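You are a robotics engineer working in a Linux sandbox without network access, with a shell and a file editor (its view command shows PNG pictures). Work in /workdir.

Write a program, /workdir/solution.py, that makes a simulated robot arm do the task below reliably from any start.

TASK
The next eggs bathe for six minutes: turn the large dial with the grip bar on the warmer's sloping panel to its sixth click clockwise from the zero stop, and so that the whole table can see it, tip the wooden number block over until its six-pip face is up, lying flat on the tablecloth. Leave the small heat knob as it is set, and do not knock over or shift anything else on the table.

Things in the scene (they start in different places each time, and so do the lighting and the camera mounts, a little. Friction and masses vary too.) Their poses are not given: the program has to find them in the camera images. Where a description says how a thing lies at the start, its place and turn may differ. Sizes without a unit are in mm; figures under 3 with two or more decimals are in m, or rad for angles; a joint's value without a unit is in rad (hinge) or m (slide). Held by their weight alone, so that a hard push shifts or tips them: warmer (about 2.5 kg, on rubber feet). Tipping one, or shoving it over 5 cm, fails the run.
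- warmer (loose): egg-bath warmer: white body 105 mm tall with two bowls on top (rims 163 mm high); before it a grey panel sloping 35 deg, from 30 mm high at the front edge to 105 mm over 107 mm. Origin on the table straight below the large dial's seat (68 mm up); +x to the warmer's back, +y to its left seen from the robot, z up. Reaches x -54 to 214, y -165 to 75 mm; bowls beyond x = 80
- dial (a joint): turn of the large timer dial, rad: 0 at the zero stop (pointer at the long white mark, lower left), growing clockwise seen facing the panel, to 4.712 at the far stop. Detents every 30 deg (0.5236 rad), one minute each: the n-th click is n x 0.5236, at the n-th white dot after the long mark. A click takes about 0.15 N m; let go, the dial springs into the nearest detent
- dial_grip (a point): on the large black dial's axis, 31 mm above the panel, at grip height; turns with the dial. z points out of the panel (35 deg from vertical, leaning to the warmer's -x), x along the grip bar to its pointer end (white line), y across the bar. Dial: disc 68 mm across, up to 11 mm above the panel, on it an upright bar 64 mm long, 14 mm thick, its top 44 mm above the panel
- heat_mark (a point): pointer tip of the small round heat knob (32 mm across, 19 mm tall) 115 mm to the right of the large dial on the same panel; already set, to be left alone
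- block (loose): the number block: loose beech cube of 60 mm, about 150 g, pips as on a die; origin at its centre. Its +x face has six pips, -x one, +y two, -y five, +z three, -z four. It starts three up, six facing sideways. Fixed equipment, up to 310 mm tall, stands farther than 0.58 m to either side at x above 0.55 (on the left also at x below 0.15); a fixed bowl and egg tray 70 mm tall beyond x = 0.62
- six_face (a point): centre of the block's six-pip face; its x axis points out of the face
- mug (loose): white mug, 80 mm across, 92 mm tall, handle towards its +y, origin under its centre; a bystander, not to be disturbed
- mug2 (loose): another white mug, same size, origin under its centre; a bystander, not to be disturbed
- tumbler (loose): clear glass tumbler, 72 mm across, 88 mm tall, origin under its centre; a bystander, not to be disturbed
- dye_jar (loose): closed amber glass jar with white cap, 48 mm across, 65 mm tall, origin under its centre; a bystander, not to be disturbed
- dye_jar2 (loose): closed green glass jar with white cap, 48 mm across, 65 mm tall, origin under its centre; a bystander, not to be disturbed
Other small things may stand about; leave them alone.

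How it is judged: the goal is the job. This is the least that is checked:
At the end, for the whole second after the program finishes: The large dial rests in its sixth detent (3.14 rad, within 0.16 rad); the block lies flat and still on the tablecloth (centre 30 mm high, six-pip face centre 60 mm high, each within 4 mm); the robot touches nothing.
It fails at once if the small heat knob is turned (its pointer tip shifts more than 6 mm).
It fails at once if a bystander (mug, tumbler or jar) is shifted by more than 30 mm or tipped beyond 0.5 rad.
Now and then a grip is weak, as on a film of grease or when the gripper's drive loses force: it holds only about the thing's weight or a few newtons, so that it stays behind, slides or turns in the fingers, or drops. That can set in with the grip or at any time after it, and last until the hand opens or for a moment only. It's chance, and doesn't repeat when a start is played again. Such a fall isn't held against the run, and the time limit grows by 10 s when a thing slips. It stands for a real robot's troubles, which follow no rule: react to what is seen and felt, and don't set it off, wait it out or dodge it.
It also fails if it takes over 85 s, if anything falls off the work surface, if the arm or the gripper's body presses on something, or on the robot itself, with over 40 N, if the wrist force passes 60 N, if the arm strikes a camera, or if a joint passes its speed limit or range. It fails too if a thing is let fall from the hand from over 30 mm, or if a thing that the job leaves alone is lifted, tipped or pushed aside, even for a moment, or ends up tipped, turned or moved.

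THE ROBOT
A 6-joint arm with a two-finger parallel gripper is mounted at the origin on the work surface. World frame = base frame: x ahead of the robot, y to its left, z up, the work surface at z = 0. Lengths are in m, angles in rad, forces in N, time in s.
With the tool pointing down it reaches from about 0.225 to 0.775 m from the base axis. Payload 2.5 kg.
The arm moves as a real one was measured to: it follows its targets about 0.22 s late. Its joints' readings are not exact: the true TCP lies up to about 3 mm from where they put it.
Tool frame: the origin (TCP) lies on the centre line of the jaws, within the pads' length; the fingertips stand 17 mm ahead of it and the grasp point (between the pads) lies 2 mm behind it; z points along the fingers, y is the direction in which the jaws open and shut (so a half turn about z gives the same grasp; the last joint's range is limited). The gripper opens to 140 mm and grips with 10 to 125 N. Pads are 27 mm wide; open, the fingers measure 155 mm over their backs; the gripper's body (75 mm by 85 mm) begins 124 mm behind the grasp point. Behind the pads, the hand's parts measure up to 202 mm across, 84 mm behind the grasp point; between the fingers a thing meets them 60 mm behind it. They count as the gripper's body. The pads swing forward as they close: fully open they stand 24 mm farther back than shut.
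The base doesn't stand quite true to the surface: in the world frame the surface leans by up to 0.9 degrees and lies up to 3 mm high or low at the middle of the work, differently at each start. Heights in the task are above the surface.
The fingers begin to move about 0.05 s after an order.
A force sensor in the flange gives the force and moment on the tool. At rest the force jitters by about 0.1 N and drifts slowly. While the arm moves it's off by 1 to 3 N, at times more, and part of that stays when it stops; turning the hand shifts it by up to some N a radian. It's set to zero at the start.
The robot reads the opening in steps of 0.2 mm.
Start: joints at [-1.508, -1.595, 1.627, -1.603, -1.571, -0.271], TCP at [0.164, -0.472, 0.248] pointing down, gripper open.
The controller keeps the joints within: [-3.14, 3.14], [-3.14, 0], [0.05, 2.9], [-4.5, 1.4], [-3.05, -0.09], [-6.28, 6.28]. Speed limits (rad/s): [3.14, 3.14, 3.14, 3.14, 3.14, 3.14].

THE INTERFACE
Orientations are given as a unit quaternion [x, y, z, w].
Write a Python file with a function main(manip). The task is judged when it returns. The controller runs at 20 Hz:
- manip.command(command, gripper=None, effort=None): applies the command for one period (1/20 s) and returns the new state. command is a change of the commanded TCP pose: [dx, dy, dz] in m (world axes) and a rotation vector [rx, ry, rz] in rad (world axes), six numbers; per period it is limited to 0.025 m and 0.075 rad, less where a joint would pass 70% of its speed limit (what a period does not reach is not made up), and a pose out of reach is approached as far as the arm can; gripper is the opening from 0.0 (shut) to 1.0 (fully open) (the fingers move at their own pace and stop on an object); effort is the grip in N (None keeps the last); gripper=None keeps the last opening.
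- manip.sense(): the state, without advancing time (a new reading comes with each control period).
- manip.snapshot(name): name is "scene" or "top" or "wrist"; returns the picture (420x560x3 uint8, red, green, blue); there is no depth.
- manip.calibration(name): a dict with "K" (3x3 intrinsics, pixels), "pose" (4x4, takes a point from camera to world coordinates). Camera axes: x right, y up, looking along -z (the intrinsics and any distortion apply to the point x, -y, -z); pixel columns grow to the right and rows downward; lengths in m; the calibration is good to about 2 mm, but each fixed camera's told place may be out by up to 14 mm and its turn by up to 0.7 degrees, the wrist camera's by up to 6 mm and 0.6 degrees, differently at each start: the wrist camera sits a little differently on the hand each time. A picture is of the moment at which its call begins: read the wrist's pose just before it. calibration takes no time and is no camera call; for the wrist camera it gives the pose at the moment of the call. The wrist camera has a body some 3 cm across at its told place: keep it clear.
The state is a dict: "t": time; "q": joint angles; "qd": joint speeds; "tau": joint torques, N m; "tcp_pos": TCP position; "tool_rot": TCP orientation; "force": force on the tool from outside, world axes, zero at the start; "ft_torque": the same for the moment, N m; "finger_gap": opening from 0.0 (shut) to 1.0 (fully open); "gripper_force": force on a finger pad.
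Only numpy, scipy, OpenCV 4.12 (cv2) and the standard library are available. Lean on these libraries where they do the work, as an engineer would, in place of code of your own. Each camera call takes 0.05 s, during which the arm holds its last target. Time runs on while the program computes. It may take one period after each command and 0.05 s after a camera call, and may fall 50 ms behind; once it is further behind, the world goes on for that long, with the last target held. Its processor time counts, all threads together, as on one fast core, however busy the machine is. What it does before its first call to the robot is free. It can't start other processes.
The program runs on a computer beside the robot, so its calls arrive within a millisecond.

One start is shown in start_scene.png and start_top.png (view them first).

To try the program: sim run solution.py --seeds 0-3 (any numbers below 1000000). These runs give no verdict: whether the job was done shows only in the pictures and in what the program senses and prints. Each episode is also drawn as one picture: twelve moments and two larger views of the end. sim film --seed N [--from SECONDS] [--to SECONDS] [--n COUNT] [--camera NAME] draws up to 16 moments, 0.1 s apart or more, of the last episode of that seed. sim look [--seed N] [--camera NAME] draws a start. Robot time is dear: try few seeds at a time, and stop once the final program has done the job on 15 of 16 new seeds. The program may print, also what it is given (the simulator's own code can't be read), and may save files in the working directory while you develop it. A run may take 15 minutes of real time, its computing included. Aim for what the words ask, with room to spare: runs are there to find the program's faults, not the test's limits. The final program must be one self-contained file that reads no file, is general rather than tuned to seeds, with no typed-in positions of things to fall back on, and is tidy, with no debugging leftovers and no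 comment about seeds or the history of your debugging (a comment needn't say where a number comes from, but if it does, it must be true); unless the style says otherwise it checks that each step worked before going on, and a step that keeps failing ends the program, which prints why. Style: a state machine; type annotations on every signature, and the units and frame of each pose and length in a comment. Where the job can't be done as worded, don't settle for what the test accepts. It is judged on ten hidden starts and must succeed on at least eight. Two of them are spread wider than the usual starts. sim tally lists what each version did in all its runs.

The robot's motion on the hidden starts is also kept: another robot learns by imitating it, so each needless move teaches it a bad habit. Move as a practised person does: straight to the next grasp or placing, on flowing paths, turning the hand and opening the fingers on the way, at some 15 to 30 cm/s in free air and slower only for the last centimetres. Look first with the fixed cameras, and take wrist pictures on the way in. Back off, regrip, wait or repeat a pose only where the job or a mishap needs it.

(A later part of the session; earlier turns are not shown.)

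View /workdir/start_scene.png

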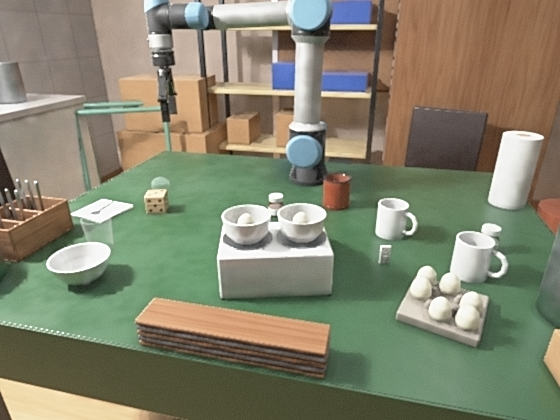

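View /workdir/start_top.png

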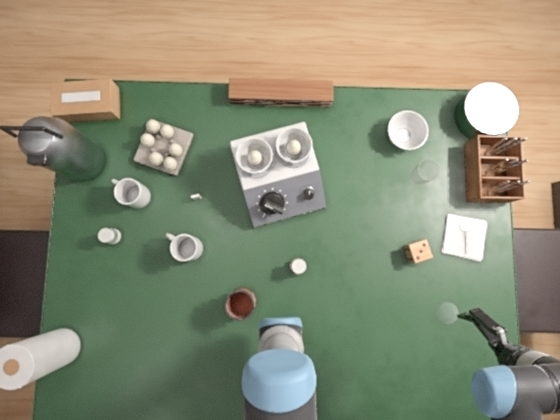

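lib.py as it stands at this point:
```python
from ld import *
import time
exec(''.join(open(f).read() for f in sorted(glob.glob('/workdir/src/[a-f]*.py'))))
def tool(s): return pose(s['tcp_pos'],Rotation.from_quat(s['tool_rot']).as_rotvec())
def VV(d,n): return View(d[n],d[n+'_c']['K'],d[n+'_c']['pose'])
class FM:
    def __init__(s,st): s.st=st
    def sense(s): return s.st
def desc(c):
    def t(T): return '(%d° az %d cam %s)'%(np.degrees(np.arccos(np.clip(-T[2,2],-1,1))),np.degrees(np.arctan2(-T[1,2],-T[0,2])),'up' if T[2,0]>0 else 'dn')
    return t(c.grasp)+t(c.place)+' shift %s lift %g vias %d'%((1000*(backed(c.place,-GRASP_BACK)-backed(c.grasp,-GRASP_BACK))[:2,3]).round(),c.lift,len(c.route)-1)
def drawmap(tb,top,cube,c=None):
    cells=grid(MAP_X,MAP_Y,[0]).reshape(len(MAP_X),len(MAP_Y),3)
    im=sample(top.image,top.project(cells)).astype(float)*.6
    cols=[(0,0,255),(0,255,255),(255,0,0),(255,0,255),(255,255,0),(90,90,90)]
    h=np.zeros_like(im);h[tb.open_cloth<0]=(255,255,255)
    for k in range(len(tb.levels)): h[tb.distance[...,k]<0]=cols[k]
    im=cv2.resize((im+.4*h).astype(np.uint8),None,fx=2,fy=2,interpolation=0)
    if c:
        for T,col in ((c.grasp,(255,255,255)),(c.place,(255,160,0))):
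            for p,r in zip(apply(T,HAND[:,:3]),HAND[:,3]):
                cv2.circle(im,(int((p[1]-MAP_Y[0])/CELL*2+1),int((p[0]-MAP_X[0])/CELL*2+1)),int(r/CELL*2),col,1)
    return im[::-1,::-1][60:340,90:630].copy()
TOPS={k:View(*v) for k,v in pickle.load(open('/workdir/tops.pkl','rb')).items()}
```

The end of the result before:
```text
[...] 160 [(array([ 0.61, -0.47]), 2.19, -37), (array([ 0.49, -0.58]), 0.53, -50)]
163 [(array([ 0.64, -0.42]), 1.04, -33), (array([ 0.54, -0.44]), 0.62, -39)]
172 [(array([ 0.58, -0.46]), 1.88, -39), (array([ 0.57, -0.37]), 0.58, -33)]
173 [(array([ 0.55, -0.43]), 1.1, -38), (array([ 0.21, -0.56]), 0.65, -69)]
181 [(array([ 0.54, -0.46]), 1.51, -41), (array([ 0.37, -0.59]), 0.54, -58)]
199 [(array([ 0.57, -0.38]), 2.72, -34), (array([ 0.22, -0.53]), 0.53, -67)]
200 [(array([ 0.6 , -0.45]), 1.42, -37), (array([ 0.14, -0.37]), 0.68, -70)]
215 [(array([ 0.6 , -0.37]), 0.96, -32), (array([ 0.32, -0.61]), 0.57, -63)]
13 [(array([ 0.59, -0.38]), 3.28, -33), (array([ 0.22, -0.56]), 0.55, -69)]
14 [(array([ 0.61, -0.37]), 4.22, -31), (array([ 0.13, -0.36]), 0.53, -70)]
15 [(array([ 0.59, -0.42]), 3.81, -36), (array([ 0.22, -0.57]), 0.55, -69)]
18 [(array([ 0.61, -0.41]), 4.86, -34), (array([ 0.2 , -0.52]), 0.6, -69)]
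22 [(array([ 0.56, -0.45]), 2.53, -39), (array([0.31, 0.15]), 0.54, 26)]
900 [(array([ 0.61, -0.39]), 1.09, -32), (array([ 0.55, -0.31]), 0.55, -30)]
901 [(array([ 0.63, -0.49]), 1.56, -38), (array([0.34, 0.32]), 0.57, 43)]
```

```bash
cd /workdir && cp dev.py dev1.py && echo "# b" >> dev1.py && sim run dev.py --seeds 1000 && sim run dev1.py --seeds 1005; sim tally | tail -3; cat dev_tail.py tr.py
```

```text
seed 1000: ran (22.52 s, 0.53 s of it while the program computed)
  peaks (forces smoothed over 0.04 s; joint_speed as a share of its limit): {'wrist_N': 14.91, 'joint_speed': 0.56}
  printed:
     0.00- 0.35 survey Fmax 0.0 click 0 cert 0.05
     0.35- 3.98 reach_block Fmax 1.8 (0 az -118 dn)(0 az -118 dn)
     3.98- 5.72 carry_block Fmax 13.6 
     5.72- 6.53 leave_block Fmax 17.7 
     6.53- 9.53 reach_block Fmax 2.0 (35 az 152 dn)(55 az -27 up)
     9.53-11.93 carry_block Fmax 7.3 
    11.93-12.72 leave_block Fmax 15.1 
    12.72-16.62 reach_dial Fmax 2.1 
    16.62-19.93 turn_dial Fmax 15.7 
    19.93-20.77 leave_dial Fmax 7.0 
    Done: the dial is at its sixth click and the block lies six up
    20.77-21.12 finish Fmax 1.1 
    /workdir/data/r_1799227505695018568.pkl
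seed 1000 drawn, picture: /workdir/pics/film_74_1000.png
1 run
seed 1005: ran (17.3 s, 0.45 s of it while the program computed)
  peaks (forces smoothed over 0.04 s; joint_speed as a share of its limit): {'wrist_N': 21.12, 'joint_speed': 0.59}
  printed:
     0.00- 0.53 survey Fmax 0.0 click 0 cert 0.40
     0.53- 4.47 reach_dial Fmax 2.2 
     4.47- 7.83 turn_dial Fmax 21.2 
     7.83- 8.68 leave_dial Fmax 5.8 
     8.68-12.00 reach_block Fmax 2.2 (35 az 74 dn)(54 az -106 up)
    12.00-14.60 carry_block Fmax 11.4 
    14.60-15.45 leave_block Fmax 16.7 
    Done: the dial is at its sixth click and the block lies six up
    15.45-15.90 finish Fmax 1.2 
    /workdir/data/r_1799227533635206281.pkl
seed 1005 drawn, picture: /workdir/pics/film_75_1005.png
1 run
version 15, dev.py: 1 runs, on seeds 1000; peak wrist force 15 N, highest fall 0 mm, largest shift of a thing to be left alone 3 mm
version 16, dev1.py: 1 runs, on seeds 1005; peak wrist force 21 N, highest fall 0 mm, largest shift of a thing to be left alone 0 mm
The program as it stands hasn't run.


# ---- development wrapper
import pickle as _pk, time as _tm, traceback as _tb
_main=main
class _M:
    def __init__(s,m): s.m=m; s.log=[]; s.pics=[]; s.ev=[]; s.c=None; s.n={}; s.until=0
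    def sense(s): return s.m.sense()
    def calibration(s,n): s.c=s.m.calibration(n); return s.c
    def snapshot(s,n):
        st=s.m.sense(); im=s.m.snapshot(n); s.pics.append(dict(n=n,image=im,K=s.c['K'],camera=s.c['pose'],s=st,state=s.cur)); return im
    def command(s,c,g=None,e=None):
        s.n[s.cur]=n=s.n.get(s.cur,0)+1
        if s.cur=='carry_block' and 'drop' in INJ and n==INJ['drop']: s.until=n+INJ['len']
        if s.cur=='carry_block' and n<s.until: g=.47
        if s.cur=='turn_dial' and 'dial' in INJ and INJ['dial']<n<INJ['dial']+4: g=.25
        r=s.m.command(c,g,e); s.job.arm.state=r; s.log.append((s.cur,r,s.job.arm.force,s.job.arm.lead,s.job.arm.sent)); return r
def main(manip):
    m=_M(manip); m.cur=''
    np.set_printoptions(precision=1,suppress=True,linewidth=200)
    def wrap(n):
        f=getattr(Job,n)
        def g(self,*a):
            m.job=self; m.cur=n; t=manip.sense()['t']; i=len(m.log)
            try:
                if n=='leave_block' and INJ.pop('lost',0):
                    f(self,*a); INJ['lost2']=1; raise StepFailed('injected')
                if n=='find_block_again' and INJ.pop('lost2',0):
                    f(self,*a); raise StepFailed('injected')
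                r=f(self,*a)
                if n=='survey' and INJ.pop('six',0):
                    c=self.cube; k=np.abs(CUBE_TURNS-CUBE_TURNS[c.evidence.argmax()]@np.diag([-1,-1,1])).sum((1,2)).argmin(); c.evidence[k]=c.evidence.max()+.02
                return r
            finally:
                F=[np.linalg.norm(l[2]) for l in m.log[i:]] or [0]
                x=''
                if n=='reach_block' and hasattr(self,'carry'):
                    d=lambda T:'(%d az %d %s)'%(np.degrees(np.arccos(np.clip(-T[2,2],-1,1))),np.degrees(np.arctan2(-T[1,2],-T[0,2])),'up' if T[2,0]>0 else 'dn'); x=d(self.carry.grasp)+d(self.carry.place)
                if n=='survey': x='click %d cert %.2f'%(self.click,self.cube.certainty)
                print('%5.2f-%5.2f %s Fmax %.1f %s'%(t,manip.sense()['t'],n,max(F),x))
        setattr(Job,n,g)
    for n in 'survey reach_dial turn_dial leave_dial reach_block carry_block leave_block find_block_again finish'.split(): wrap(n)
    def wm(n,get):
        f=getattr(Job,n)
        def g(self,v,*a):
            b=get(self)[0]; r=f(self,v,*a); c,x=get(self); ok=r is not None and r is not False; m.ev.append((n,len(m.pics)-1,ok,c,b))
            if VERB or not ok: print('      ',n,r,'d %.0f'%(1000*np.linalg.norm(self.arm.tool[:3,3]-c[:3,3])),(1000*difference(b,c))[[0,1,2,5]],x)
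            return r
        setattr(Job,n,g)
    wm('measure_dial',lambda s:(s.panel,s.click)); wm('measure_block',lambda s:(s.cube.frame,'%s %.2f z %.1f'%(s.cube.six,s.cube.certainty,1000*s.cube.frame[2,3])))
    try: _main(m)
    except Exception: print(_tb.format_exc())
    m.cur='end'
    for n in ('top','scene'): m.calibration(n); m.snapshot(n)
    fn='/workdir/data/r_%d.pkl'%_tm.time_ns(); print(fn)
    _pk.dump(dict(log=m.log,pics=m.pics,ev=m.ev,C=m.job.arm.wrist_error),open(fn,'wb'))
from lib import *
import sys
f=sorted(glob.glob('data/r_*'))[-1] if sys.argv[1]=='l' else glob.glob('data/r_*%s*'%sys.argv[1])[0]
r=pickle.load(open(f,'rb'));a,b=float(sys.argv[2]),float(sys.argv[3]);k=int(sys.argv[4]) if len(sys.argv)>4 else 1
np.set_printoptions(precision=1)
for st,s,F,lead,sent in [l for l in r['log'] if a<=l[1]['t']<=b][::k]:
    T=tool(s);print('%.2f'%s['t'],st[:8],1000*T[:3,3],'sent',1000*difference(T,sent)[:3],'F',F,'Ft',T[:3,:3].T@F,'Mz %.2f gap %.1f gf %.0f q6 %.2f'%(T[:3,2]@s['ft_torque'],140*s['finger_gap'],s['gripper_force'],s['q'][5]))
mont([p['image'] for p in r['pics'] if a<=p['s']['t']<=b] or [np.zeros((9,9,3))],4)
```

```bash
cd /workdir && cat > p2.py <<'E'
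from lib import *
r=pickle.load(open('data/r_1799227505695018568.pkl','rb'))
t=[p['image'] for p in r['pics'] if p['n']=='top'];s=[p['image'] for p in r['pics'] if p['n']=='scene']
rows=[]
for a,b in ((t[0],t[-1]),(s[0],s[-1])):
    d=cv2.absdiff(a,b).max(2);o=(a*.6).astype(np.uint8);o[...,0]=np.clip(o[...,0]+3*d.astype(int),0,255)
    rows.append(np.hstack([a,b,o]))
cv2.imwrite('looks/pd.png',cv2.resize(np.vstack(rows)[...,::-1],None,fx=1.15,fy=1.15))
E
python3 p2.py; python3 tr.py 505695018568 3.5 6.6 2;  python3 tr.py 505695018568 16.5 20.7 2
```

View /workdir/looks/pd.png

```text
3.52 reach_bl [ 460.  -190.8   60.3] sent [ -0.2  -0.  -11.8] F [-0.6 -0.3  0.4] Ft [ 0.5  0.3 -0.4] Mz -0.03 gap 80.0 gf 0 q6 1.45
3.62 reach_bl [ 459.9 -190.8   53.4] sent [ -0.2  -0.  -10.5] F [ 0.2 -0.1 -0.5] Ft [-0.  -0.3  0.5] Mz -0.01 gap 80.0 gf 0 q6 1.45
3.73 reach_bl [ 459.8 -190.8   47.4] sent [-0.1 -0.  -8. ] F [-0.3 -0.4  0.1] Ft [ 0.5  0.1 -0.1] Mz -0.02 gap 80.0 gf 0 q6 1.45
3.83 reach_bl [ 459.8 -190.9   42.9] sent [-0.1  0.  -5.1] F [-0.3 -0.3 -0.2] Ft [0.4 0.1 0.2] Mz -0.02 gap 80.0 gf 0 q6 1.45
3.92 reach_bl [ 459.7 -190.8   40.1] sent [ 0.  -0.  -2.3] F [ 0.2 -0.1 -0.2] Ft [-0.  -0.2  0.2] Mz -0.01 gap 80.0 gf 0 q6 1.45
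4.03 carry_bl [ 459.7 -190.9   38.8] sent [ 0. -0. -1.] F [0.4 0.2 0.3] Ft [-0.3 -0.2 -0.3] Mz -0.01 gap 80.0 gf 0 q6 1.45
4.12 carry_bl [ 459.8 -190.9   38.4] sent [-0.1  0.1 -0.5] F [-2.3  1.3 13.3] Ft [  0.    2.6 -13.3] Mz -0.02 gap 59.7 gf 19 q6 1.45
4.22 carry_bl [ 460.  -191.1   38.5] sent [-0.3  0.2 -0.6] F [-2.   1.5  8.6] Ft [-0.3  2.5 -8.6] Mz -0.02 gap 59.5 gf 22 q6 1.45
4.33 carry_bl [ 459.9 -191.    38.5] sent [-0.2  0.1  1.7] F [ 0.1 -0.2  0. ] Ft [ 0.1 -0.2 -0. ] Mz -0.01 gap 59.5 gf 20 q6 1.45
4.42 carry_bl [ 459.6 -190.8   39.8] sent [ 0.1 -0.1  5.9] F [-0.  -0.5 -1.2] Ft [ 0.5 -0.3  1.2] Mz -0.02 gap 59.5 gf 20 q6 1.45
4.53 carry_bl [ 459.3 -191.3   43.5] sent [-1.8 -3.3  8.5] F [-0.2 -0.1 -1.8] Ft [0.2 0.1 1.8] Mz -0.03 gap 59.5 gf 20 q6 1.44
4.62 carry_bl [ 457.8 -194.    48.6] sent [-5.3 -9.3  8.9] F [ 0.9  1.  -0.9] Ft [-1.3 -0.3  0.9] Mz -0.02 gap 59.5 gf 20 q6 1.44
4.72 carry_bl [ 454.3 -200.4   53.5] sent [ -9.6 -16.4   6.3] F [ 0.   0.5 -1.2] Ft [-0.5  0.3  1.2] Mz -0.01 gap 59.5 gf 20 q6 1.42
4.83 carry_bl [ 448.3 -211.2   56.9] sent [-13.6 -23.    3. ] F [ 0.4  0.7 -0.9] Ft [-0.8  0.   0.9] Mz -0.02 gap 59.5 gf 20 q6 1.38
4.92 carry_bl [ 440.5 -224.9   58.4] sent [-13.7 -22.9   0. ] F [-0.7  0.5 -1.5] Ft [-0.   0.9  1.5] Mz -0.02 gap 59.5 gf 20 q6 1.34
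5.03 carry_bl [ 432.9 -238.1   58.1] sent [-11.  -18.3  -3.1] F [ 0.8 -1.2 -1.3] Ft [ 0.7 -1.3  1.3] Mz -0.01 gap 59.5 gf 20 q6 1.30
5.12 carry_bl [ 426.8 -248.5   55.9] sent [ -7.1 -11.7  -5.8] F [-0.5 -0.3 -0.9] Ft [0.5 0.3 0.9] Mz -0.02 gap 59.5 gf 20 q6 1.27
5.22 carry_bl [ 423.  -254.8   52.2] sent [-3.3 -5.3 -7. ] F [-0.1 -0.5 -1.5] Ft [ 0.4 -0.2  1.5] Mz -0.02 gap 59.5 gf 20 q6 1.25
5.33 carry_bl [ 421.1 -257.8   48.1] sent [-1.4 -2.3 -6.1] F [-0.3 -0.5 -1.1] Ft [0.5 0.  1.1] Mz -0.03 gap 59.5 gf 20 q6 1.24
5.42 carry_bl [ 420.2 -259.1   44.7] sent [-0.5 -1.  -4.2] F [ 0.2  0.4 -1.2] Ft [-0.4 -0.   1.2] Mz -0.03 gap 59.5 gf 20 q6 1.23
5.53 carry_bl [ 419.9 -259.7   42.2] sent [-0.2 -0.5 -2.9] F [ 0.  -0.2 -1. ] Ft [ 0.2 -0.1  1. ] Mz -0.02 gap 59.5 gf 20 q6 1.23
5.62 carry_bl [ 419.7 -259.9   40.4] sent [-0.  -0.2 -2.3] F [-0.3 -0.6 -1.2] Ft [0.6 0.  1.2] Mz -0.02 gap 59.5 gf 20 q6 1.23
5.72 carry_bl [ 419.7 -260.    39. ] sent [ 0.  -0.1 -2. ] F [-2.4  2.5  8.5] Ft [-1.1  3.3 -8.5] Mz -0.04 gap 59.5 gf 22 q6 1.23
5.83 leave_bl [ 419.8 -260.2   38.3] sent [-0.1  0.2  0.8] F [-0.3  0.4 -0.6] Ft [-0.2  0.5  0.6] Mz -0.02 gap 69.4 gf 0 q6 1.23
5.92 leave_bl [ 419.7 -260.    38.3] sent [0.  0.  0.8] F [-0.5 -0.2  0.2] Ft [ 0.4  0.3 -0.2] Mz -0.04 gap 80.0 gf 0 q6 1.23
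6.03 leave_bl [ 419.7 -260.    39.1] sent [ 0.  -0.   3.8] F [-0.5 -0.1 -0.2] Ft [0.4 0.4 0.2] Mz -0.03 gap 80.0 gf 0 q6 1.23
6.12 leave_bl [ 419.6 -260.    42.1] sent [ 0.1 -0.1  9.8] F [-0.3 -0.6 -1.6] Ft [ 0.7 -0.1  1.6] Mz -0.01 gap 80.0 gf 0 q6 1.23
6.22 leave_bl [ 419.6 -260.    48.7] sent [ 0.1 -0.1 17.3] F [-0.6 -0.6 -1.3] Ft [0.8 0.2 1.3] Mz -0.02 gap 80.0 gf 0 q6 1.23
6.33 leave_bl [ 419.7 -260.1   59.8] sent [-0.   0.  24.2] F [-0.5  0.2 -0.6] Ft [0.  0.5 0.6] Mz -0.02 gap 80.0 gf 0 q6 1.23
6.42 leave_bl [ 419.9 -260.3   74.5] sent [-0.2  0.2 27.6] F [ 0.   0.4 -0.7] Ft [-0.4  0.2  0.7] Mz -0.03 gap 80.0 gf 0 q6 1.23
6.58 reach_bl [ 420.2 -260.5   98. ] sent [-0.4  0.5 18.2] F [ 0.6 -0.4  1.2] Ft [ 0.1 -0.7 -1.2] Mz -0.02 gap 80.0 gf 0 q6 1.23
16.52 reach_di [573.    5.1 103.3] sent [ 2.  -0.8 -3. ] F [ 0.2 -0.4 -0.1] Ft [0.4 0.1 0.3] Mz -0.02 gap 60.0 gf 0 q6 1.02
16.62 reach_di [574.1   4.7 101.7] sent [ 0.9 -0.3 -1.3] F [0.6 0.  0. ] Ft [ 0.1 -0.5  0.3] Mz -0.02 gap 60.0 gf 0 q6 1.02
16.73 turn_dia [574.6   4.5 100.9] sent [ 0.4 -0.1 -0.5] F [ 0.6  0.1 -0.1] Ft [ 0.1 -0.5  0.4] Mz -0.02 gap 50.1 gf 0 q6 1.02
16.82 turn_dia [574.8   4.4 100.6] sent [ 0.2 -0.1 -0.2] F [ 0.1 -0.3 -0. ] Ft [0.3 0.  0.2] Mz -0.03 gap 25.1 gf 0 q6 1.02
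16.93 turn_dia [575.    4.5 100.7] sent [-0.1 -0.1 -0.3] F [-4.4  1.9  5.2] Ft [-0.7  0.7 -7. ] Mz -0.05 gap 12.6 gf 32 q6 1.02
17.02 turn_dia [575.1   4.5 100.7] sent [-0.1 -0.1 -0.3] F [-5.4  2.1  5.5] Ft [-1.   1.3 -7.8] Mz -0.05 gap 12.6 gf 32 q6 1.02
17.12 turn_dia [575.    4.4 100.7] sent [-0.1 -0.1 -0.3] F [-6.3  2.   6.1] Ft [-0.8  1.8 -8.8] Mz -0.13 gap 12.6 gf 32 q6 1.03
17.23 turn_dia [575.    4.4 100.7] sent [-0.  -0.1 -0.3] F [-6.7  2.1  5.8] Ft [-1.   2.2 -8.7] Mz -0.17 gap 12.6 gf 32 q6 1.06
17.32 turn_dia [574.9   4.4 100.7] sent [ 0.  -0.1 -0.2] F [-7.8  1.8  7.5] Ft [ -0.2   2.6 -10.7] Mz -0.23 gap 12.6 gf 33 q6 1.12
17.43 turn_dia [574.8   4.4 100.6] sent [ 0.1 -0.  -0.1] F [-10.5   1.5   8.3] Ft [  0.3   4.5 -12.6] Mz -0.07 gap 12.6 gf 33 q6 1.21
17.52 turn_dia [574.7   4.3 100.5] sent [ 0.2  0.  -0. ] F [-12.   2.   8.] Ft [  0.3   5.8 -13.3] Mz -0.09 gap 12.6 gf 33 q6 1.32
17.62 turn_dia [574.6   4.3 100.4] sent [0.3 0.  0.1] F [-11.8   1.9   6.4] Ft [  0.7   6.5 -11.9] Mz -0.14 gap 12.6 gf 33 q6 1.44
17.73 turn_dia [574.5   4.4 100.3] sent [0.3 0.  0.2] F [-11.4   1.7   6.4] Ft [  1.6   6.  -11.6] Mz -0.29 gap 12.6 gf 33 q6 1.56
17.82 turn_dia [574.4   4.4 100.2] sent [ 0.4 -0.   0.3] F [-8.8  0.9  3. ] Ft [ 2.1  5.5 -7.3] Mz -0.24 gap 12.6 gf 32 q6 1.68
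17.93 turn_dia [574.3   4.5 100. ] sent [ 0.4 -0.1  0.5] F [-9.   1.8  1.3] Ft [ 2.   6.6 -6.2] Mz -0.16 gap 12.6 gf 32 q6 1.81
18.02 turn_dia [574.2   4.6  99.9] sent [ 0.4 -0.1  0.6] F [-7.7  1.4  0.2] Ft [ 2.6  5.8 -4.5] Mz -0.13 gap 12.6 gf 32 q6 1.93
18.12 turn_dia [574.1   4.7  99.8] sent [ 0.5 -0.2  0.7] F [-7.1  2.6 -0.6] Ft [ 2.1  6.2 -3.8] Mz -0.30 gap 12.6 gf 32 q6 2.06
18.23 turn_dia [574.    4.8  99.6] sent [ 0.5 -0.3  0.8] F [-6.7  3.1 -0.8] Ft [ 2.3  6.1 -3.5] Mz -0.34 gap 12.6 gf 32 q6 2.18
18.32 turn_dia [573.9   5.   99.5] sent [ 0.5 -0.4  0.9] F [-5.6  4.2 -3. ] Ft [ 2.1  7.1 -1.4] Mz -0.30 gap 12.6 gf 32 q6 2.31
18.43 turn_dia [573.8   5.1  99.4] sent [ 0.5 -0.6  1. ] F [-6.1  5.  -3.8] Ft [ 3.3  8.  -1.2] Mz -0.10 gap 12.6 gf 31 q6 2.43
18.52 turn_dia [573.7   5.3  99.3] sent [ 0.5 -0.7  1. ] F [-5.7  6.4 -3.6] Ft [ 3.2  8.6 -1.4] Mz -0.24 gap 12.6 gf 32 q6 2.56
18.62 turn_dia [573.6   5.5  99.2] sent [ 0.5 -0.9  1.1] F [-5.5  8.  -4.2] Ft [ 3.9  9.8 -1.2] Mz -0.28 gap 12.6 gf 32 q6 2.68
18.73 turn_dia [573.6   5.5  99.1] sent [ 0.5 -0.8  1.1] F [-1.   4.7 -7. ] Ft [3.3 6.7 4.2] Mz -0.13 gap 12.6 gf 31 q6 2.81
18.82 turn_dia [573.5   5.4  99. ] sent [ 0.5 -0.7  1.1] F [-1.2  3.3 -6.8] Ft [4.2 4.8 4.2] Mz 0.01 gap 12.6 gf 31 q6 2.93
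18.93 turn_dia [573.4   5.4  99. ] sent [ 0.5 -0.6  1. ] F [-1.2  3.9 -6.8] Ft [4.9 4.7 4.1] Mz -0.06 gap 12.6 gf 31 q6 3.06
19.02 turn_dia [573.3   5.5  98.9] sent [ 0.5 -0.6  1.1] F [-0.1  4.5 -8.1] Ft [5.4 5.1 5.6] Mz -0.17 gap 12.6 gf 31 q6 3.18
19.12 turn_dia [573.3   5.5  98.8] sent [ 0.5 -0.6  1.1] F [ 1.4  5.1 -7.1] Ft [4.4 5.5 5.4] Mz -0.07 gap 12.6 gf 31 q6 3.31
19.23 turn_dia [573.2   5.5  98.8] sent [ 0.5 -0.6  1.1] F [ 0.8  3.7 -7.5] Ft [5.2 3.3 5.7] Mz 0.12 gap 12.6 gf 31 q6 3.43
19.32 turn_dia [573.2   5.5  98.8] sent [ 0.5 -0.5  1. ] F [ 1.1  2.8 -7.5] Ft [4.8 2.  6.1] Mz 0.11 gap 12.6 gf 31 q6 3.56
19.43 turn_dia [573.3   5.5  98.8] sent [ 0.4 -0.5  0.9] F [ 2.3  3.6 -6.7] Ft [4.4 2.9 5.9] Mz -0.01 gap 12.6 gf 31 q6 3.68
19.52 turn_dia [573.3   5.5  98.8] sent [ 0.4 -0.5  0.9] F [ 2.6  4.1 -6.6] Ft [4.9 2.9 5.9] Mz 0.02 gap 12.6 gf 31 q6 3.81
19.62 turn_dia [573.3   5.6  98.8] sent [ 0.3 -0.6  0.8] F [ 2.9  4.  -6.9] Ft [5.2 2.4 6.3] Mz 0.24 gap 12.6 gf 31 q6 3.92
19.73 turn_dia [573.3   5.6  98.9] sent [ 0.3 -0.5  0.7] F [ 2.5  3.2 -6.6] Ft [4.7 1.3 6. ] Mz 0.28 gap 12.6 gf 31 q6 4.02
19.82 turn_dia [573.3   5.6  99. ] sent [ 0.3 -0.5  0.7] F [ 3.1  3.5 -5.8] Ft [4.5 1.9 5.7] Mz 0.29 gap 12.6 gf 31 q6 4.08
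19.93 turn_dia [573.4   5.6  99. ] sent [ 0.2 -0.5  0.6] F [ 3.1  3.2 -5.6] Ft [4.2 1.7 5.5] Mz 0.31 gap 12.6 gf 31 q6 4.11
20.02 leave_di [573.5   5.3  99.3] sent [ 0.1 -0.1  0.3] F [0.8 0.2 0.6] Ft [-0.3  1.  -0.1] Mz 0.30 gap 22.5 gf 0 q6 4.13
20.12 leave_di [573.6   5.2  99.6] sent [0. 0. 0.] F [0.6 0.3 0.1] Ft [0.  0.6 0.2] Mz 0.32 gap 47.4 gf 0 q6 4.14
20.23 leave_di [573.6   5.2  99.6] sent [-0.6  0.3  1. ] F [ 0.1  0.  -0.2] Ft [0.1 0.  0.2] Mz 0.31 gap 60.0 gf 0 q6 4.14
20.32 leave_di [572.8   5.5 100.7] sent [-3.2  1.4  5.2] F [ 0.7  0.1 -1. ] Ft [0.3 0.2 1.2] Mz 0.31 gap 60.0 gf 0 q6 4.14
20.43 leave_di [570.3   6.6 104.4] sent [-6.9  3.  11. ] F [ 0.3 -0.6 -1.2] Ft [-0.1 -0.5  1.3] Mz 0.33 gap 60.0 gf 0 q6 4.14
20.52 leave_di [565.8   8.5 111.6] sent [-11.1   4.8  17.4] F [ 1.4 -0.1 -1.2] Ft [0.1 0.6 1.7] Mz 0.30 gap 60.0 gf 0 q6 4.15
20.62 leave_di [559.   11.5 122.5] sent [-13.9   5.8  21.3] F [ 0.6  0.7 -0.7] Ft [0.7 0.5 0.7] Mz 0.30 gap 60.0 gf 0 q6 4.15
[ WARN:0@0.459] global loadsave.cpp:1063 imwrite_ Unsupported depth image for selected encoder is fallbacked to CV_8U.
```

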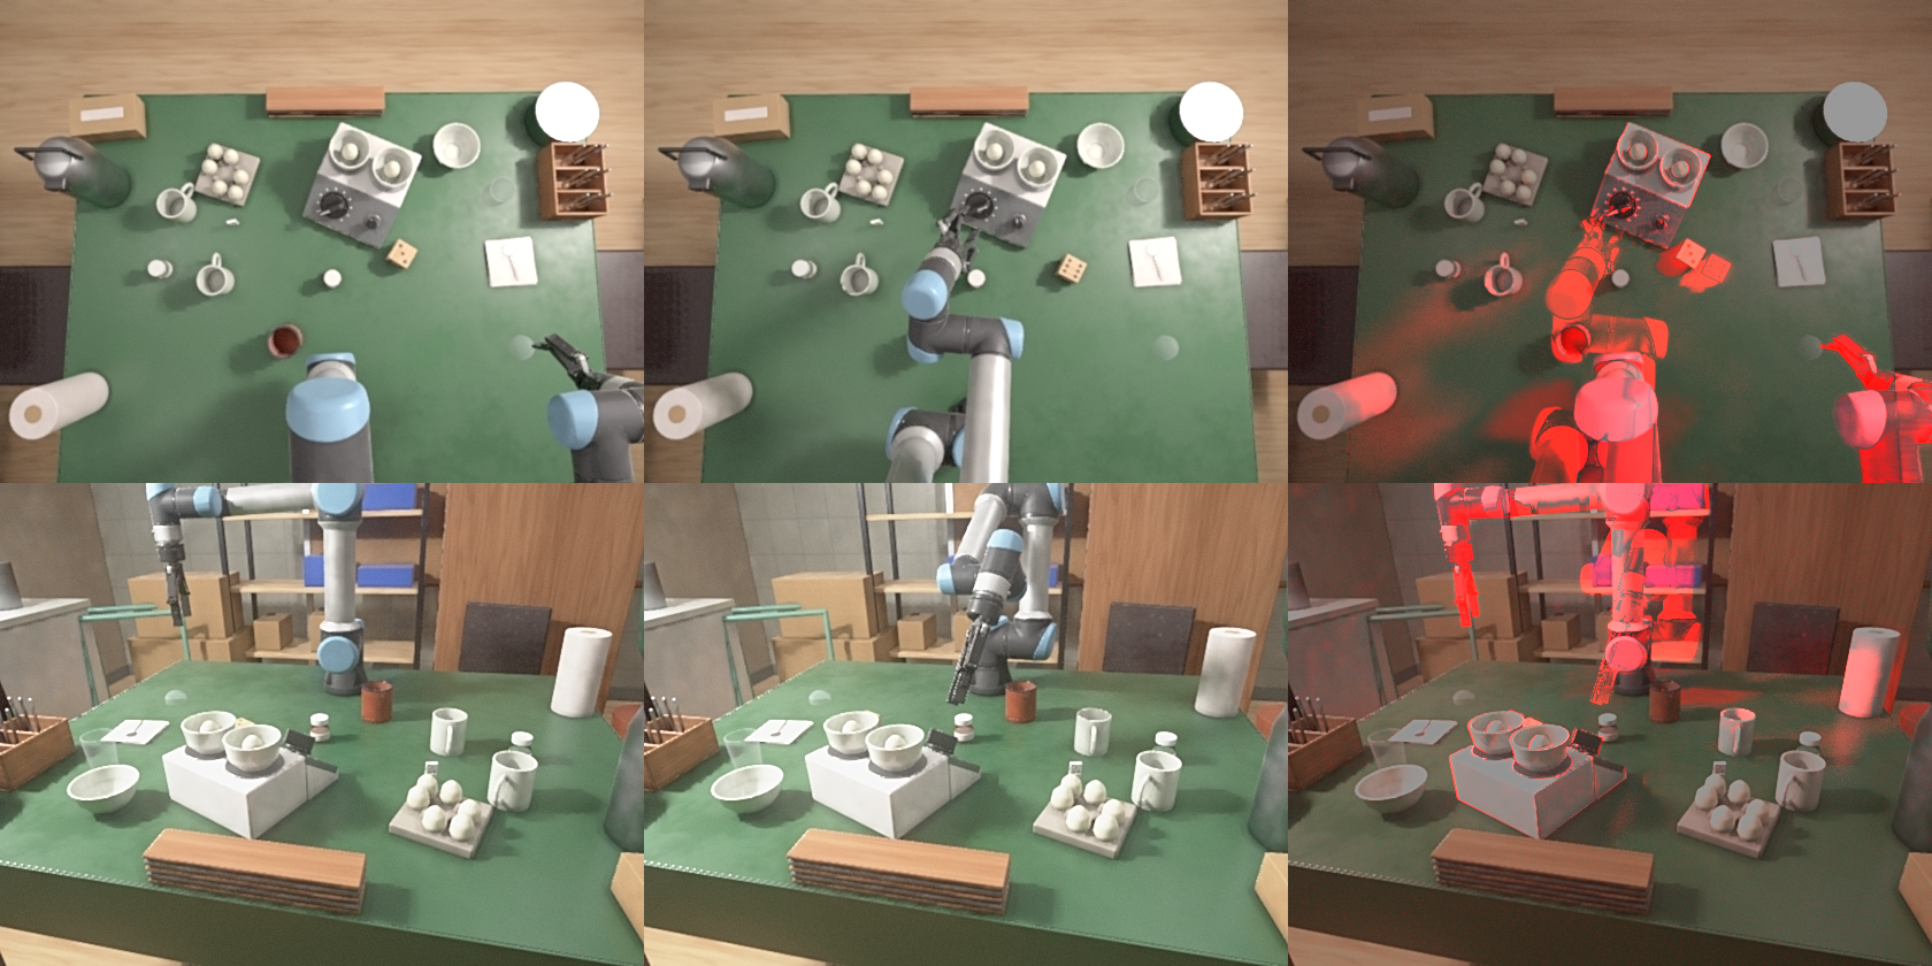

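```bash
cd /workdir && cat > st.py <<'E'
from lib import *
np.set_printoptions(precision=1,suppress=True,linewidth=200)
for f in sorted(glob.glob('data/r_*')):
    r=pickle.load(open(f,'rb'))
    L=[l for l in r['log'] if l[0]=='turn_dial' and l[1]['gripper_force']>20]
    if not 40<len(L)<80: continue
    T=np.array([tool(l[1]) for l in L]);F=np.array([l[2] for l in L]);R0=T[0,:3,:3]
    x=(T[:,:3,3]-T[0,:3,3])@R0*1000;Fp=F@R0;Ft=np.einsum('nji,nj->ni',T[:,:3,:3],F)
    th=np.unwrap(np.arctan2(T[:,:3,0]@R0[:,1],T[:,:3,0]@R0[:,0]))
    z=x[:,0]+1j*x[:,1];fz=Fp[:,0]+1j*Fp[:,1]
    A=np.c_[np.ones(len(z)),np.exp(1j*th),-z];Ar=np.block([[A.real,-A.imag[:,:2]],[A.imag,A.real[:,:2]]]);p=np.linalg.lstsq(Ar,np.r_[fz.real,fz.imag],rcond=None)[0]
    print(f[-12:-4],'k %.1f'%p[2],'e',p[[1,4]]/p[2],'rms %.1f'%np.std(Ar@p-np.r_[fz.real,fz.imag]),'Fh max %.1f'%np.linalg.norm(F[:,:2],axis=1).max(),'Fy',Ft[::8,1],'Fz',Ft[::8,2],'z',x[-1])
E
python3 st.py; python3 tr.py 533635206281 4.5 8 1; grep -n "def grip" -A22 src/e_arm.py;  grep -n "def toward" -B2 -A32 src/e_arm.py; grep -n "def step" -A32 src/e_arm.py
```

```text
40482743 k 12.2 e [-0.1 -0.3] rms 2.1 Fh max 22.7 Fy [16.   2.8 -2.2  0.9 -0.1 -1.8 -2.4] Fz [-16.8  -5.3   9.2  -7.1  -4.7   8.7 -11.8] z [ 0.2  0.4 -0.4]
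88247413 k 10.7 e [-1.  -0.2] rms 0.5 Fh max 14.7 Fy [ 1.3 -0.6 -2.9 -5.1 -5.7 -5.5 -5.6] Fz [ -7.4 -10.6 -15.7 -17.2 -13.9  -9.5  -6.6] z [ 1.5 -0.3  0.1]
13217711 k 21.9 e [0.8 0.1] rms 0.6 Fh max 8.8 Fy [-1.7 -1.5  0.5  2.6  4.   3.3  4.5] Fz [ -8.5  -9.1  -5.9  -3.4  -3.   -6.5 -10. ] z [-1.2  0.2  0. ]
06128781 k -6.6 e [0.2 0.1] rms 0.6 Fh max 7.3 Fy [-2.7 -1.2 -1.1 -0.1  0.   2.2  2.9] Fz [ -7.2 -10.6  -7.1  -4.6  -1.2  -1.7  -3.2] z [ 0.3 -0.6 -0. ]
20273046 k 8.6 e [0.8 0.3] rms 0.8 Fh max 13.8 Fy [3.7 5.1 5.4 4.6 4.4 4.4 4.7] Fz [-11.4 -15.  -13.8 -11.4  -9.8  -5.6  -1.7] z [-1.   0.5  0. ]
98042510 k -4.7 e [0.  0.5] rms 0.5 Fh max 7.1 Fy [ 0.9 -1.  -1.  -1.4 -3.4 -4.8] Fz [ -8.6 -10.9  -6.2  -4.7  -1.1  -0.3] z [ 0.6 -0.3 -0.1]
33513662 k 13.3 e [-1.4 -0.2] rms 1.5 Fh max 15.3 Fy [-2.7 -2.6 -6.6 -8.1 -7.  -5.5 -5.5 -4.2] Fz [-16.9 -17.1   3.3   6.8   4.7   4.2   3.5  -2.3] z [ 2.3 -0.3 -0.5]
64951392 k -33.3 e [0.2 0. ] rms 0.8 Fh max 7.9 Fy [ 0.3  0.9 -1.5 -3.  -3.1 -1. ] Fz [ -9.6 -10.6  -3.5  -1.5  -1.6  -2.3] z [-0.1 -0.  -0. ]
36810808 k 23.1 e [ 0.6 -0.1] rms 0.7 Fh max 9.2 Fy [-1.  -0.3  1.6  3.7  3.2  3.9  3.2  3.6] Fz [-10.8 -11.6  -9.3  -8.7  -8.8  -6.2  -4.3  -1.5] z [-1.3  0.2 -0.2]
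04312457 k 13.7 e [0.5 0.2] rms 0.5 Fh max 10.2 Fy [2.6 2.9 4.3 4.  3.9 3.6 2.  3.9 4.1] Fz [ -6.7  -8.   -7.5  -7.6 -11.1  -9.   -4.7  -1.5  -0.4] z [-0.9  0.1 -1.3]
03345956 k 2.2 e [0.7 0.5] rms 1.2 Fh max 14.6 Fy [1.8 2.1 3.2 2.9 2.3 3.  3.  2.1 2.8] Fz [-13.  -13.7 -17.6  -7.6  -3.5  -5.9  -7.2  -4.5  -2. ] z [-0.8  0.3 -1.5]
57787779 k 8.0 e [1.1 0.4] rms 1.4 Fh max 9.5 Fy [-1.1 -1.1  3.1  5.3 -3.7 -0.2  1.4  2.3  3.6] Fz [-10.1  -9.8  -0.9   6.   -9.9  -4.7  -1.   -1.3  -3.3] z [-1.8 -0.1  0.3]
01871237 k -1.6 e [ 0.8 -0. ] rms 0.6 Fh max 6.6 Fy [-1.7 -0.5 -0.3 -0.3  0.6  0.6  1. ] Fz [ -8.6 -10.7 -10.1  -9.2  -7.9  -6.2  -2.1] z [-1.   0.4 -0.1]
19093123 k 3.2 e [0.9 0.7] rms 0.8 Fh max 9.9 Fy [2.8 4.4 3.5 4.7 4.6 4.2 4.5] Fz [ -7.3 -10.4  -5.   -2.3  -1.4   0.9   2.7] z [-0.5  0.3 -0.1]
83159892 k 4.2 e [0.9 0.2] rms 0.9 Fh max 8.9 Fy [0.  1.3 3.  4.  4.1 3.1 3.5 3.3] Fz [ -9.4 -10.9  -7.6  -7.3  -6.6  -5.6  -2.3  -0.3] z [-1.1  0.1 -0.1]
95018568 k -1.3 e [-0.8 -2.6] rms 1.1 Fh max 13.6 Fy [0.7 2.6 6.  6.2 8.6 4.7 2.  1.3] Fz [ -7.  -10.7 -11.6  -3.8  -1.4   4.1   6.1   6. ] z [-2.1  1.6  0.3]
35206281 k 25.2 e [0.7 0. ] rms 0.7 Fh max 17.3 Fy [5.  5.9 3.7 2.6 3.1 3.6 2.4 4.5] Fz [-17.7 -18.2  -6.6  -1.9  -4.9  -5.8  -2.1   2.3] z [-1.4  0.3 -0.3]
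4.53 turn_dia [415.6  85.9 101.5] sent [ 0.8  0.3 -0.6] F [0.4 0.2 0. ] Ft [ 0.  -0.4  0.2] Mz 0.05 gap 60.0 gf 0 q6 0.59
4.58 turn_dia [415.9  86.  101.3] sent [ 0.5  0.2 -0.4] F [0.1 0.2 0.2] Ft [-0.  -0.3 -0.1] Mz 0.04 gap 50.1 gf 0 q6 0.60
4.62 turn_dia [416.1  86.1 101.2] sent [ 0.3  0.1 -0.2] F [ 0.1 -0.3  0.3] Ft [ 0.4  0.  -0.2] Mz 0.04 gap 37.7 gf 0 q6 0.60
4.67 turn_dia [416.2  86.1 101.1] sent [ 0.2  0.1 -0.1] F [-0.   0.1  0.5] Ft [ 0.1 -0.2 -0.4] Mz 0.05 gap 25.1 gf 0 q6 0.60
4.72 turn_dia [416.2  86.1 101. ] sent [ 0.2  0.1 -0.1] F [-15.   -6.7   9.2] Ft [ -0.3   9.6 -16.2] Mz 0.03 gap 13.0 gf 19 q6 0.60
4.78 turn_dia [416.2  86.  101. ] sent [ 0.2  0.2 -0.1] F [-15.2  -0.9  11. ] Ft [ -3.8   5.  -17.7] Mz 0.01 gap 12.6 gf 32 q6 0.60
4.83 turn_dia [416.3  86.  101. ] sent [ 0.1  0.1 -0.1] F [-15.7  -1.1  11.6] Ft [ -3.7   5.1 -18.5] Mz 0.01 gap 12.6 gf 32 q6 0.60
4.88 turn_dia [416.3  86.  101. ] sent [ 0.1  0.1 -0.1] F [-16.2  -1.2  12.3] Ft [ -3.7   5.2 -19.4] Mz -0.01 gap 12.6 gf 32 q6 0.60
4.92 turn_dia [416.3  86.  101. ] sent [ 0.1  0.1 -0.1] F [-16.3  -1.4  11.8] Ft [ -3.7   5.6 -19. ] Mz -0.02 gap 12.6 gf 32 q6 0.60
4.97 turn_dia [416.3  86.  101. ] sent [ 0.1  0.1 -0.1] F [-17.   -1.9  12.3] Ft [ -3.5   6.2 -19.8] Mz -0.03 gap 12.6 gf 32 q6 0.61
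5.03 turn_dia [416.3  86.  101. ] sent [ 0.1  0.1 -0.1] F [-17.2  -1.3  12.2] Ft [ -4.    6.  -19.9] Mz -0.06 gap 12.6 gf 32 q6 0.62
5.08 turn_dia [416.3  86.  101. ] sent [ 0.   0.1 -0.1] F [-16.4  -1.2  11.9] Ft [ -3.7   5.6 -19.1] Mz -0.09 gap 12.6 gf 32 q6 0.64
5.12 turn_dia [416.2  86.  101. ] sent [ 0.   0.1 -0.1] F [-15.9  -1.1  11.2] Ft [ -3.6   5.6 -18.3] Mz -0.11 gap 12.6 gf 32 q6 0.66
5.17 turn_dia [416.2  86.  101. ] sent [-0.   0.2 -0.1] F [-15.8  -1.4  11.1] Ft [ -3.2   5.9 -18.2] Mz -0.14 gap 12.6 gf 32 q6 0.70
5.22 turn_dia [416.2  86.  101. ] sent [-0.   0.2 -0.1] F [-15.   -2.3  10.1] Ft [ -2.1   6.5 -16.9] Mz -0.21 gap 12.6 gf 32 q6 0.74
5.28 turn_dia [416.1  86.  101. ] sent [-0.1  0.2 -0.1] F [-12.4  -1.8   8.1] Ft [ -1.6   5.5 -13.8] Mz -0.15 gap 12.6 gf 32 q6 0.79
5.33 turn_dia [416.1  86.  101. ] sent [-0.1  0.2 -0.1] F [-11.6  -2.9   8.1] Ft [ -0.1   5.7 -13.3] Mz -0.11 gap 12.6 gf 32 q6 0.84
5.38 turn_dia [416.1  85.9 101. ] sent [-0.1  0.2 -0.1] F [-10.5  -2.4   7.2] Ft [ -0.1   5.  -12. ] Mz 0.02 gap 12.6 gf 32 q6 0.90
5.42 turn_dia [416.   85.9 101. ] sent [-0.1  0.2 -0. ] F [-9.5 -2.8  6.3] Ft [  0.7   4.9 -10.6] Mz 0.01 gap 12.6 gf 31 q6 0.95
5.47 turn_dia [416.   85.9 101. ] sent [-0.1  0.3 -0. ] F [-8.  -2.1  5.3] Ft [ 0.6  4.  -9. ] Mz -0.01 gap 12.6 gf 31 q6 1.01
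5.53 turn_dia [415.9  85.9 100.9] sent [-0.1  0.3 -0. ] F [-7.4 -2.5  4.4] Ft [ 1.2  4.1 -7.8] Mz -0.09 gap 12.6 gf 31 q6 1.07
5.58 turn_dia [415.9  85.9 100.9] sent [-0.1  0.3  0. ] F [-6.6 -1.6  3.4] Ft [ 0.7  3.7 -6.6] Mz -0.14 gap 12.6 gf 31 q6 1.13
5.62 turn_dia [415.8  85.9 100.9] sent [-0.1  0.3  0. ] F [-5.5 -3.2  2.9] Ft [ 2.6  3.4 -5.6] Mz -0.21 gap 12.6 gf 31 q6 1.19
5.67 turn_dia [415.8  85.9 100.9] sent [-0.   0.3  0.1] F [-5.1 -3.2  1.5] Ft [ 2.7  3.7 -4.2] Mz -0.23 gap 12.6 gf 31 q6 1.25
5.72 turn_dia [415.7  85.9 100.9] sent [-0.   0.3  0.1] F [-4.3 -2.5  1.8] Ft [ 2.3  2.6 -4. ] Mz -0.47 gap 12.6 gf 31 q6 1.31
5.78 turn_dia [415.7  85.9 100.9] sent [0.  0.3 0.1] F [-4.9 -3.   1.8] Ft [ 3.   3.  -4.3] Mz -0.13 gap 12.6 gf 31 q6 1.37
5.83 turn_dia [415.6  85.9 100.8] sent [0.  0.3 0.1] F [-4.3 -2.1  1.8] Ft [ 2.2  2.3 -4. ] Mz 0.00 gap 12.6 gf 31 q6 1.44
5.88 turn_dia [415.6  85.9 100.8] sent [0.1 0.3 0.2] F [-4.2 -2.6  0.7] Ft [ 2.9  2.7 -3. ] Mz -0.01 gap 12.6 gf 31 q6 1.50
5.92 turn_dia [415.6  85.9 100.7] sent [0.1 0.3 0.2] F [-4.1 -1.9  1. ] Ft [ 2.4  2.4 -3.2] Mz -0.03 gap 12.6 gf 31 q6 1.56
5.97 turn_dia [415.5  85.9 100.7] sent [0.1 0.2 0.2] F [-3.6 -1.4 -0.2] Ft [ 2.1  2.6 -1.9] Mz -0.14 gap 12.6 gf 31 q6 1.62
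6.03 turn_dia [415.5  85.9 100.7] sent [0.1 0.2 0.2] F [-4.9 -2.3  0.1] Ft [ 3.4  3.1 -2.9] Mz -0.17 gap 12.6 gf 31 q6 1.68
6.08 turn_dia [415.5  85.9 100.7] sent [0.2 0.2 0.3] F [-5.  -1.4  0.2] Ft [ 2.7  3.3 -3. ] Mz -0.21 gap 12.6 gf 31 q6 1.74
6.12 turn_dia [415.5  85.9 100.7] sent [0.2 0.2 0.3] F [-5.  -1.4  0.2] Ft [ 2.9  3.  -3. ] Mz -0.10 gap 12.6 gf 31 q6 1.80
6.17 turn_dia [415.4  85.9 100.7] sent [0.2 0.2 0.3] F [-3.9 -0.8  0.4] Ft [ 2.1  2.3 -2.6] Mz -0.44 gap 12.6 gf 31 q6 1.87
6.22 turn_dia [415.4  86.  100.6] sent [0.2 0.2 0.3] F [-5.9 -0.8  0.7] Ft [ 3.   3.3 -4. ] Mz -0.01 gap 12.6 gf 31 q6 1.93
6.28 turn_dia [415.4  86.  100.6] sent [0.2 0.1 0.3] F [-6.5 -0.4  1.9] Ft [ 2.7  3.2 -5.3] Mz -0.01 gap 12.6 gf 31 q6 1.99
6.33 turn_dia [415.4  86.  100.6] sent [0.2 0.1 0.3] F [-6.6 -0.4  1.9] Ft [ 2.9  3.2 -5.3] Mz 0.00 gap 12.6 gf 31 q6 2.05
6.38 turn_dia [415.3  86.  100.6] sent [0.3 0.1 0.3] F [-6.4 -0.4  1.5] Ft [ 3.2  3.1 -4.9] Mz -0.08 gap 12.6 gf 31 q6 2.11
6.42 turn_dia [415.3  86.  100.6] sent [0.3 0.1 0.3] F [-7.2  0.1  1.5] Ft [ 3.5  3.6 -5.3] Mz -0.16 gap 12.6 gf 31 q6 2.17
6.47 turn_dia [415.3  86.1 100.5] sent [0.3 0.1 0.3] F [-6.1 -0.6  1.6] Ft [ 3.4  2.3 -4.8] Mz -0.20 gap 12.6 gf 31 q6 2.23
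6.53 turn_dia [415.3  86.1 100.5] sent [0.3 0.  0.4] F [-6.3 -0.1  2.2] Ft [ 3.1  2.3 -5.4] Mz -0.25 gap 12.6 gf 31 q6 2.29
6.58 turn_dia [415.3  86.1 100.5] sent [0.3 0.  0.4] F [-8.4  0.6  2.2] Ft [ 4.3  3.7 -6.6] Mz -0.05 gap 12.6 gf 31 q6 2.36
6.62 turn_dia [415.3  86.1 100.5] sent [ 0.2 -0.   0.3] F [-7.3  0.1  2.4] Ft [ 3.9  2.5 -6.2] Mz -0.01 gap 12.6 gf 31 q6 2.42
6.67 turn_dia [415.2  86.2 100.5] sent [ 0.3 -0.   0.4] F [-8.1  0.8  2.8] Ft [ 4.1  3.  -6.9] Mz 0.00 gap 12.6 gf 31 q6 2.48
6.72 turn_dia [415.2  86.2 100.5] sent [ 0.3 -0.1  0.4] F [-7.9  0.2  2.2] Ft [ 4.7  2.3 -6.3] Mz 0.01 gap 12.6 gf 31 q6 2.54
6.78 turn_dia [415.2  86.2 100.5] sent [ 0.3 -0.1  0.4] F [-7.8  1.8  1.7] Ft [ 4.5  3.6 -5.8] Mz -0.01 gap 12.6 gf 31 q6 2.60
6.83 turn_dia [415.2  86.2 100.5] sent [ 0.3 -0.1  0.4] F [-6.2  1.7  2.1] Ft [ 3.2  2.8 -5.3] Mz -0.13 gap 12.6 gf 31 q6 2.66
6.88 turn_dia [415.2  86.3 100.5] sent [ 0.2 -0.2  0.4] F [-5.8  1.8  1.3] Ft [ 3.4  2.7 -4.4] Mz -0.15 gap 12.6 gf 31 q6 2.72
6.92 turn_dia [415.1  86.3 100.5] sent [ 0.2 -0.2  0.4] F [-5.2  2.   0.5] Ft [ 3.5  2.7 -3.4] Mz -0.20 gap 12.6 gf 31 q6 2.79
6.97 turn_dia [415.1  86.3 100.4] sent [ 0.2 -0.2  0.4] F [-4.9  2.   0.8] Ft [ 3.3  2.3 -3.5] Mz -0.12 gap 12.6 gf 31 q6 2.85
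7.03 turn_dia [415.1  86.3 100.5] sent [ 0.2 -0.2  0.3] F [-3.   1.9 -0.1] Ft [ 2.5  2.  -1.6] Mz -0.34 gap 12.6 gf 31 q6 2.91
7.08 turn_dia [415.1  86.4 100.5] sent [ 0.2 -0.3  0.3] F [-4.5  2.5  1.1] Ft [ 3.1  2.4 -3.4] Mz 0.02 gap 12.6 gf 31 q6 2.97
7.12 turn_dia [415.1  86.4 100.4] sent [ 0.2 -0.3  0.3] F [-3.5  3.  -0.1] Ft [ 3.1  2.8 -1.9] Mz 0.02 gap 12.6 gf 31 q6 3.03
7.17 turn_dia [415.1  86.5 100.4] sent [ 0.2 -0.4  0.3] F [-3.2  2.8  0.4] Ft [ 2.8  2.4 -2.1] Mz 0.02 gap 12.6 gf 31 q6 3.09
7.22 turn_dia [415.1  86.5 100.5] sent [ 0.2 -0.4  0.3] F [-2.   4.  -0.3] Ft [ 2.6  3.6 -0.8] Mz -0.03 gap 12.6 gf 30 q6 3.15
7.28 turn_dia [415.1  86.5 100.5] sent [ 0.2 -0.4  0.3] F [-0.4  4.1 -1.5] Ft [2.2 3.6 1. ] Mz -0.12 gap 12.6 gf 30 q6 3.22
7.33 turn_dia [415.1  86.5 100.5] sent [ 0.2 -0.4  0.3] F [ 0.4  4.6 -1.6] Ft [2.  4.1 1.6] Mz -0.15 gap 12.6 gf 30 q6 3.28
7.38 turn_dia [415.1  86.6 100.5] sent [ 0.2 -0.4  0.3] F [ 0.7  4.3 -2.1] Ft [2.2 3.8 2.1] Mz -0.21 gap 12.6 gf 30 q6 3.34
7.42 turn_dia [415.1  86.6 100.5] sent [ 0.2 -0.5  0.3] F [ 0.5  4.5 -1.9] Ft [2.6 3.8 1.9] Mz -0.21 gap 12.6 gf 30 q6 3.40
7.47 turn_dia [415.1  86.6 100.5] sent [ 0.2 -0.5  0.3] F [ 1.8  5.2 -2.6] Ft [2.5 4.5 3.2] Mz -0.01 gap 12.6 gf 30 q6 3.46
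7.53 turn_dia [415.1  86.6 100.5] sent [ 0.2 -0.5  0.3] F [ 1.8  4.6 -0.9] Ft [1.6 4.4 1.9] Mz 0.06 gap 12.6 gf 30 q6 3.51
7.58 turn_dia [415.1  86.7 100.5] sent [ 0.2 -0.5  0.3] F [ 2.2  4.7 -1.3] Ft [1.8 4.5 2.3] Mz 0.05 gap 12.6 gf 30 q6 3.56
7.62 turn_dia [415.1  86.7 100.5] sent [ 0.2 -0.5  0.3] F [ 2.4  4.8 -2.2] Ft [2.3 4.2 3.3] Mz 0.05 gap 12.6 gf 30 q6 3.60
7.67 turn_dia [415.1  86.7 100.5] sent [ 0.1 -0.5  0.3] F [ 2.1  4.4 -2.3] Ft [2.5 3.6 3.1] Mz 0.07 gap 12.6 gf 30 q6 3.64
7.72 turn_dia [415.1  86.8 100.5] sent [ 0.1 -0.5  0.2] F [ 2.   4.9 -2.4] Ft [3.  3.9 3.1] Mz 0.08 gap 12.6 gf 30 q6 3.67
7.78 turn_dia [415.1  86.8 100.5] sent [ 0.1 -0.5  0.2] F [ 2.1  4.8 -2.5] Ft [3.  3.8 3.3] Mz 0.06 gap 12.6 gf 30 q6 3.69
7.83 turn_dia [415.1  86.8 100.5] sent [ 0.1 -0.5  0.2] F [ 2.4  4.9 -2.2] Ft [2.8 4.  3.2] Mz 0.08 gap 12.6 gf 30 q6 3.70
7.88 leave_di [415.1  86.8 100.5] sent [ 0.1 -0.5  0.2] F [ 2.7  4.7 -2.1] Ft [2.4 4.1 3.3] Mz 0.06 gap 12.6 gf 30 q6 3.71
7.92 leave_di [415.2  86.4 100.7] sent [ 0.1 -0.1  0.1] F [-0.   0.9  0.5] Ft [ 0.4  0.8 -0.5] Mz 0.07 gap 22.5 gf 0 q6 3.71
7.97 leave_di [415.2  86.3 100.7] sent [0. 0. 0.] F [-0.   1.2  0.2] Ft [ 0.8  0.9 -0.1] Mz 0.07 gap 34.9 gf 0 q6 3.72
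137:    def grip(self, effort: float) -> float:
138-        """Close the fingers with an effort (N); returns the opening (m) they stop at."""
139-        self.opening, self.effort, self.free = 0.0, effort, False
140-        for period in range(30):
141-            before = self.gap
142-            self.step()
143-            if period > 1 and abs(self.gap - before) < 0.0005:
144-                break
145-        return self.gap
146-
147-    def release(self, opening: float, clear: float) -> None:
148-        """Open the fingers to an opening (m); returns as soon as they are a gap of clear (m) apart."""
149-        self.opening = opening
150-        for _ in range(30):
151-            self.step()
152-            if self.gap > clear:
153-                return
154-        raise StepFailed("the fingers did not open")
155-
101-            self.offset_moment += turned.T @ self.state["force"]
102-
103:    def toward(self, goal: Array, speed: float) -> bool:
104-        """Lead the hand toward a pose (world) for one period at a speed (m/s); True once the lead is there."""
105-        change = difference(self.lead, goal)
106-        periods = max(np.linalg.norm(change[:3]) / speed, np.linalg.norm(change[3:]) / TURN_RATE, PERIOD) / PERIOD
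107-        joints, _ = solve_arm(np.array([self.lead, advanced(self.lead, change / periods)]))
108-        if np.isnan(joints).any():
109-            raise StepFailed("the hand's path leaves the arm's reach")
110-        swing = np.abs(np.diff(np.unwrap(joints, axis=0), axis=0)).max()
111-        periods = np.ceil(periods * max(1.0, swing / (JOINT_RATE * PERIOD)) - 1e-6)
112-        self.lead = advanced(self.lead, change / periods)
113-        self.step()
114-        return periods <= 1
115-
116-    def travel(self, goal: Array, speed: float) -> Iterator[None]:
117-        """Lead the hand to a pose (world) at a speed (m/s), yielding after each period."""
118-        arrived = False
119-        while not arrived:
120-            arrived = self.toward(goal, speed)
121-            yield
122-
123-    def settle(self, distance: float, angle: float) -> Iterator[None]:
124-        """Wait until the hand is within a distance (m) and angle of the lead, yielding each period."""
125-        for _ in range(40):
126-            if np.all(np.less(separation(self.tool, self.lead), (distance, angle))):
127-                return
128-            self.step()
129-            yield
130-        raise StepFailed("the hand did not reach its target")
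131-
132-    def halt(self) -> None:
133-        """Drop what is left of the motion and stay at the measured pose."""
134-        self.lead = self.tool
135-        self.trail.extend([self.lead] * BLEND_PERIODS)
88:    def step(self) -> None:
89-        """Run one control period."""
90-        self.trail.append(self.lead)
91-        target = np.mean(self.trail, axis=0)
92-        left, _, right = np.linalg.svd(target[:3, :3])
93-        target[:3, :3] = left @ right
94-        change = difference(self.sent, target)
95-        change /= max(1.0, np.linalg.norm(change[:3]) / 0.024, np.linalg.norm(change[3:]) / 0.074)
96-        self.state = self.manip.command(change, self.opening / FULL_OPENING, self.effort)
97-        self.sent = advanced(self.sent, change)
98-        if self.free:
99-            turned = (self.tool - self.home)[:3, :3]
100-            self.offset_normal += turned.T @ turned
101-            self.offset_moment += turned.T @ self.state["force"]
102-
103-    def toward(self, goal: Array, speed: float) -> bool:
104-        """Lead the hand toward a pose (world) for one period at a speed (m/s); True once the lead is there."""
105-        change = difference(self.lead, goal)
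106-        periods = max(np.linalg.norm(change[:3]) / speed, np.linalg.norm(change[3:]) / TURN_RATE, PERIOD) / PERIOD
107-        joints, _ = solve_arm(np.array([self.lead, advanced(self.lead, change / periods)]))
108-        if np.isnan(joints).any():
109-            raise StepFailed("the hand's path leaves the arm's reach")
110-        swing = np.abs(np.diff(np.unwrap(joints, axis=0), axis=0)).max()
111-        periods = np.ceil(periods * max(1.0, swing / (JOINT_RATE * PERIOD)) - 1e-6)
112-        self.lead = advanced(self.lead, change / periods)
113-        self.step()
114-        return periods <= 1
115-
116-    def travel(self, goal: Array, speed: float) -> Iterator[None]:
117-        """Lead the hand to a pose (world) at a speed (m/s), yielding after each period."""
118-        arrived = False
119-        while not arrived:
120-            arrived = self.toward(goal, speed)
[ WARN:0@0.341] global loadsave.cpp:1063 imwrite_ Unsupported depth image for selected encoder is fallbacked to CV_8U.
```

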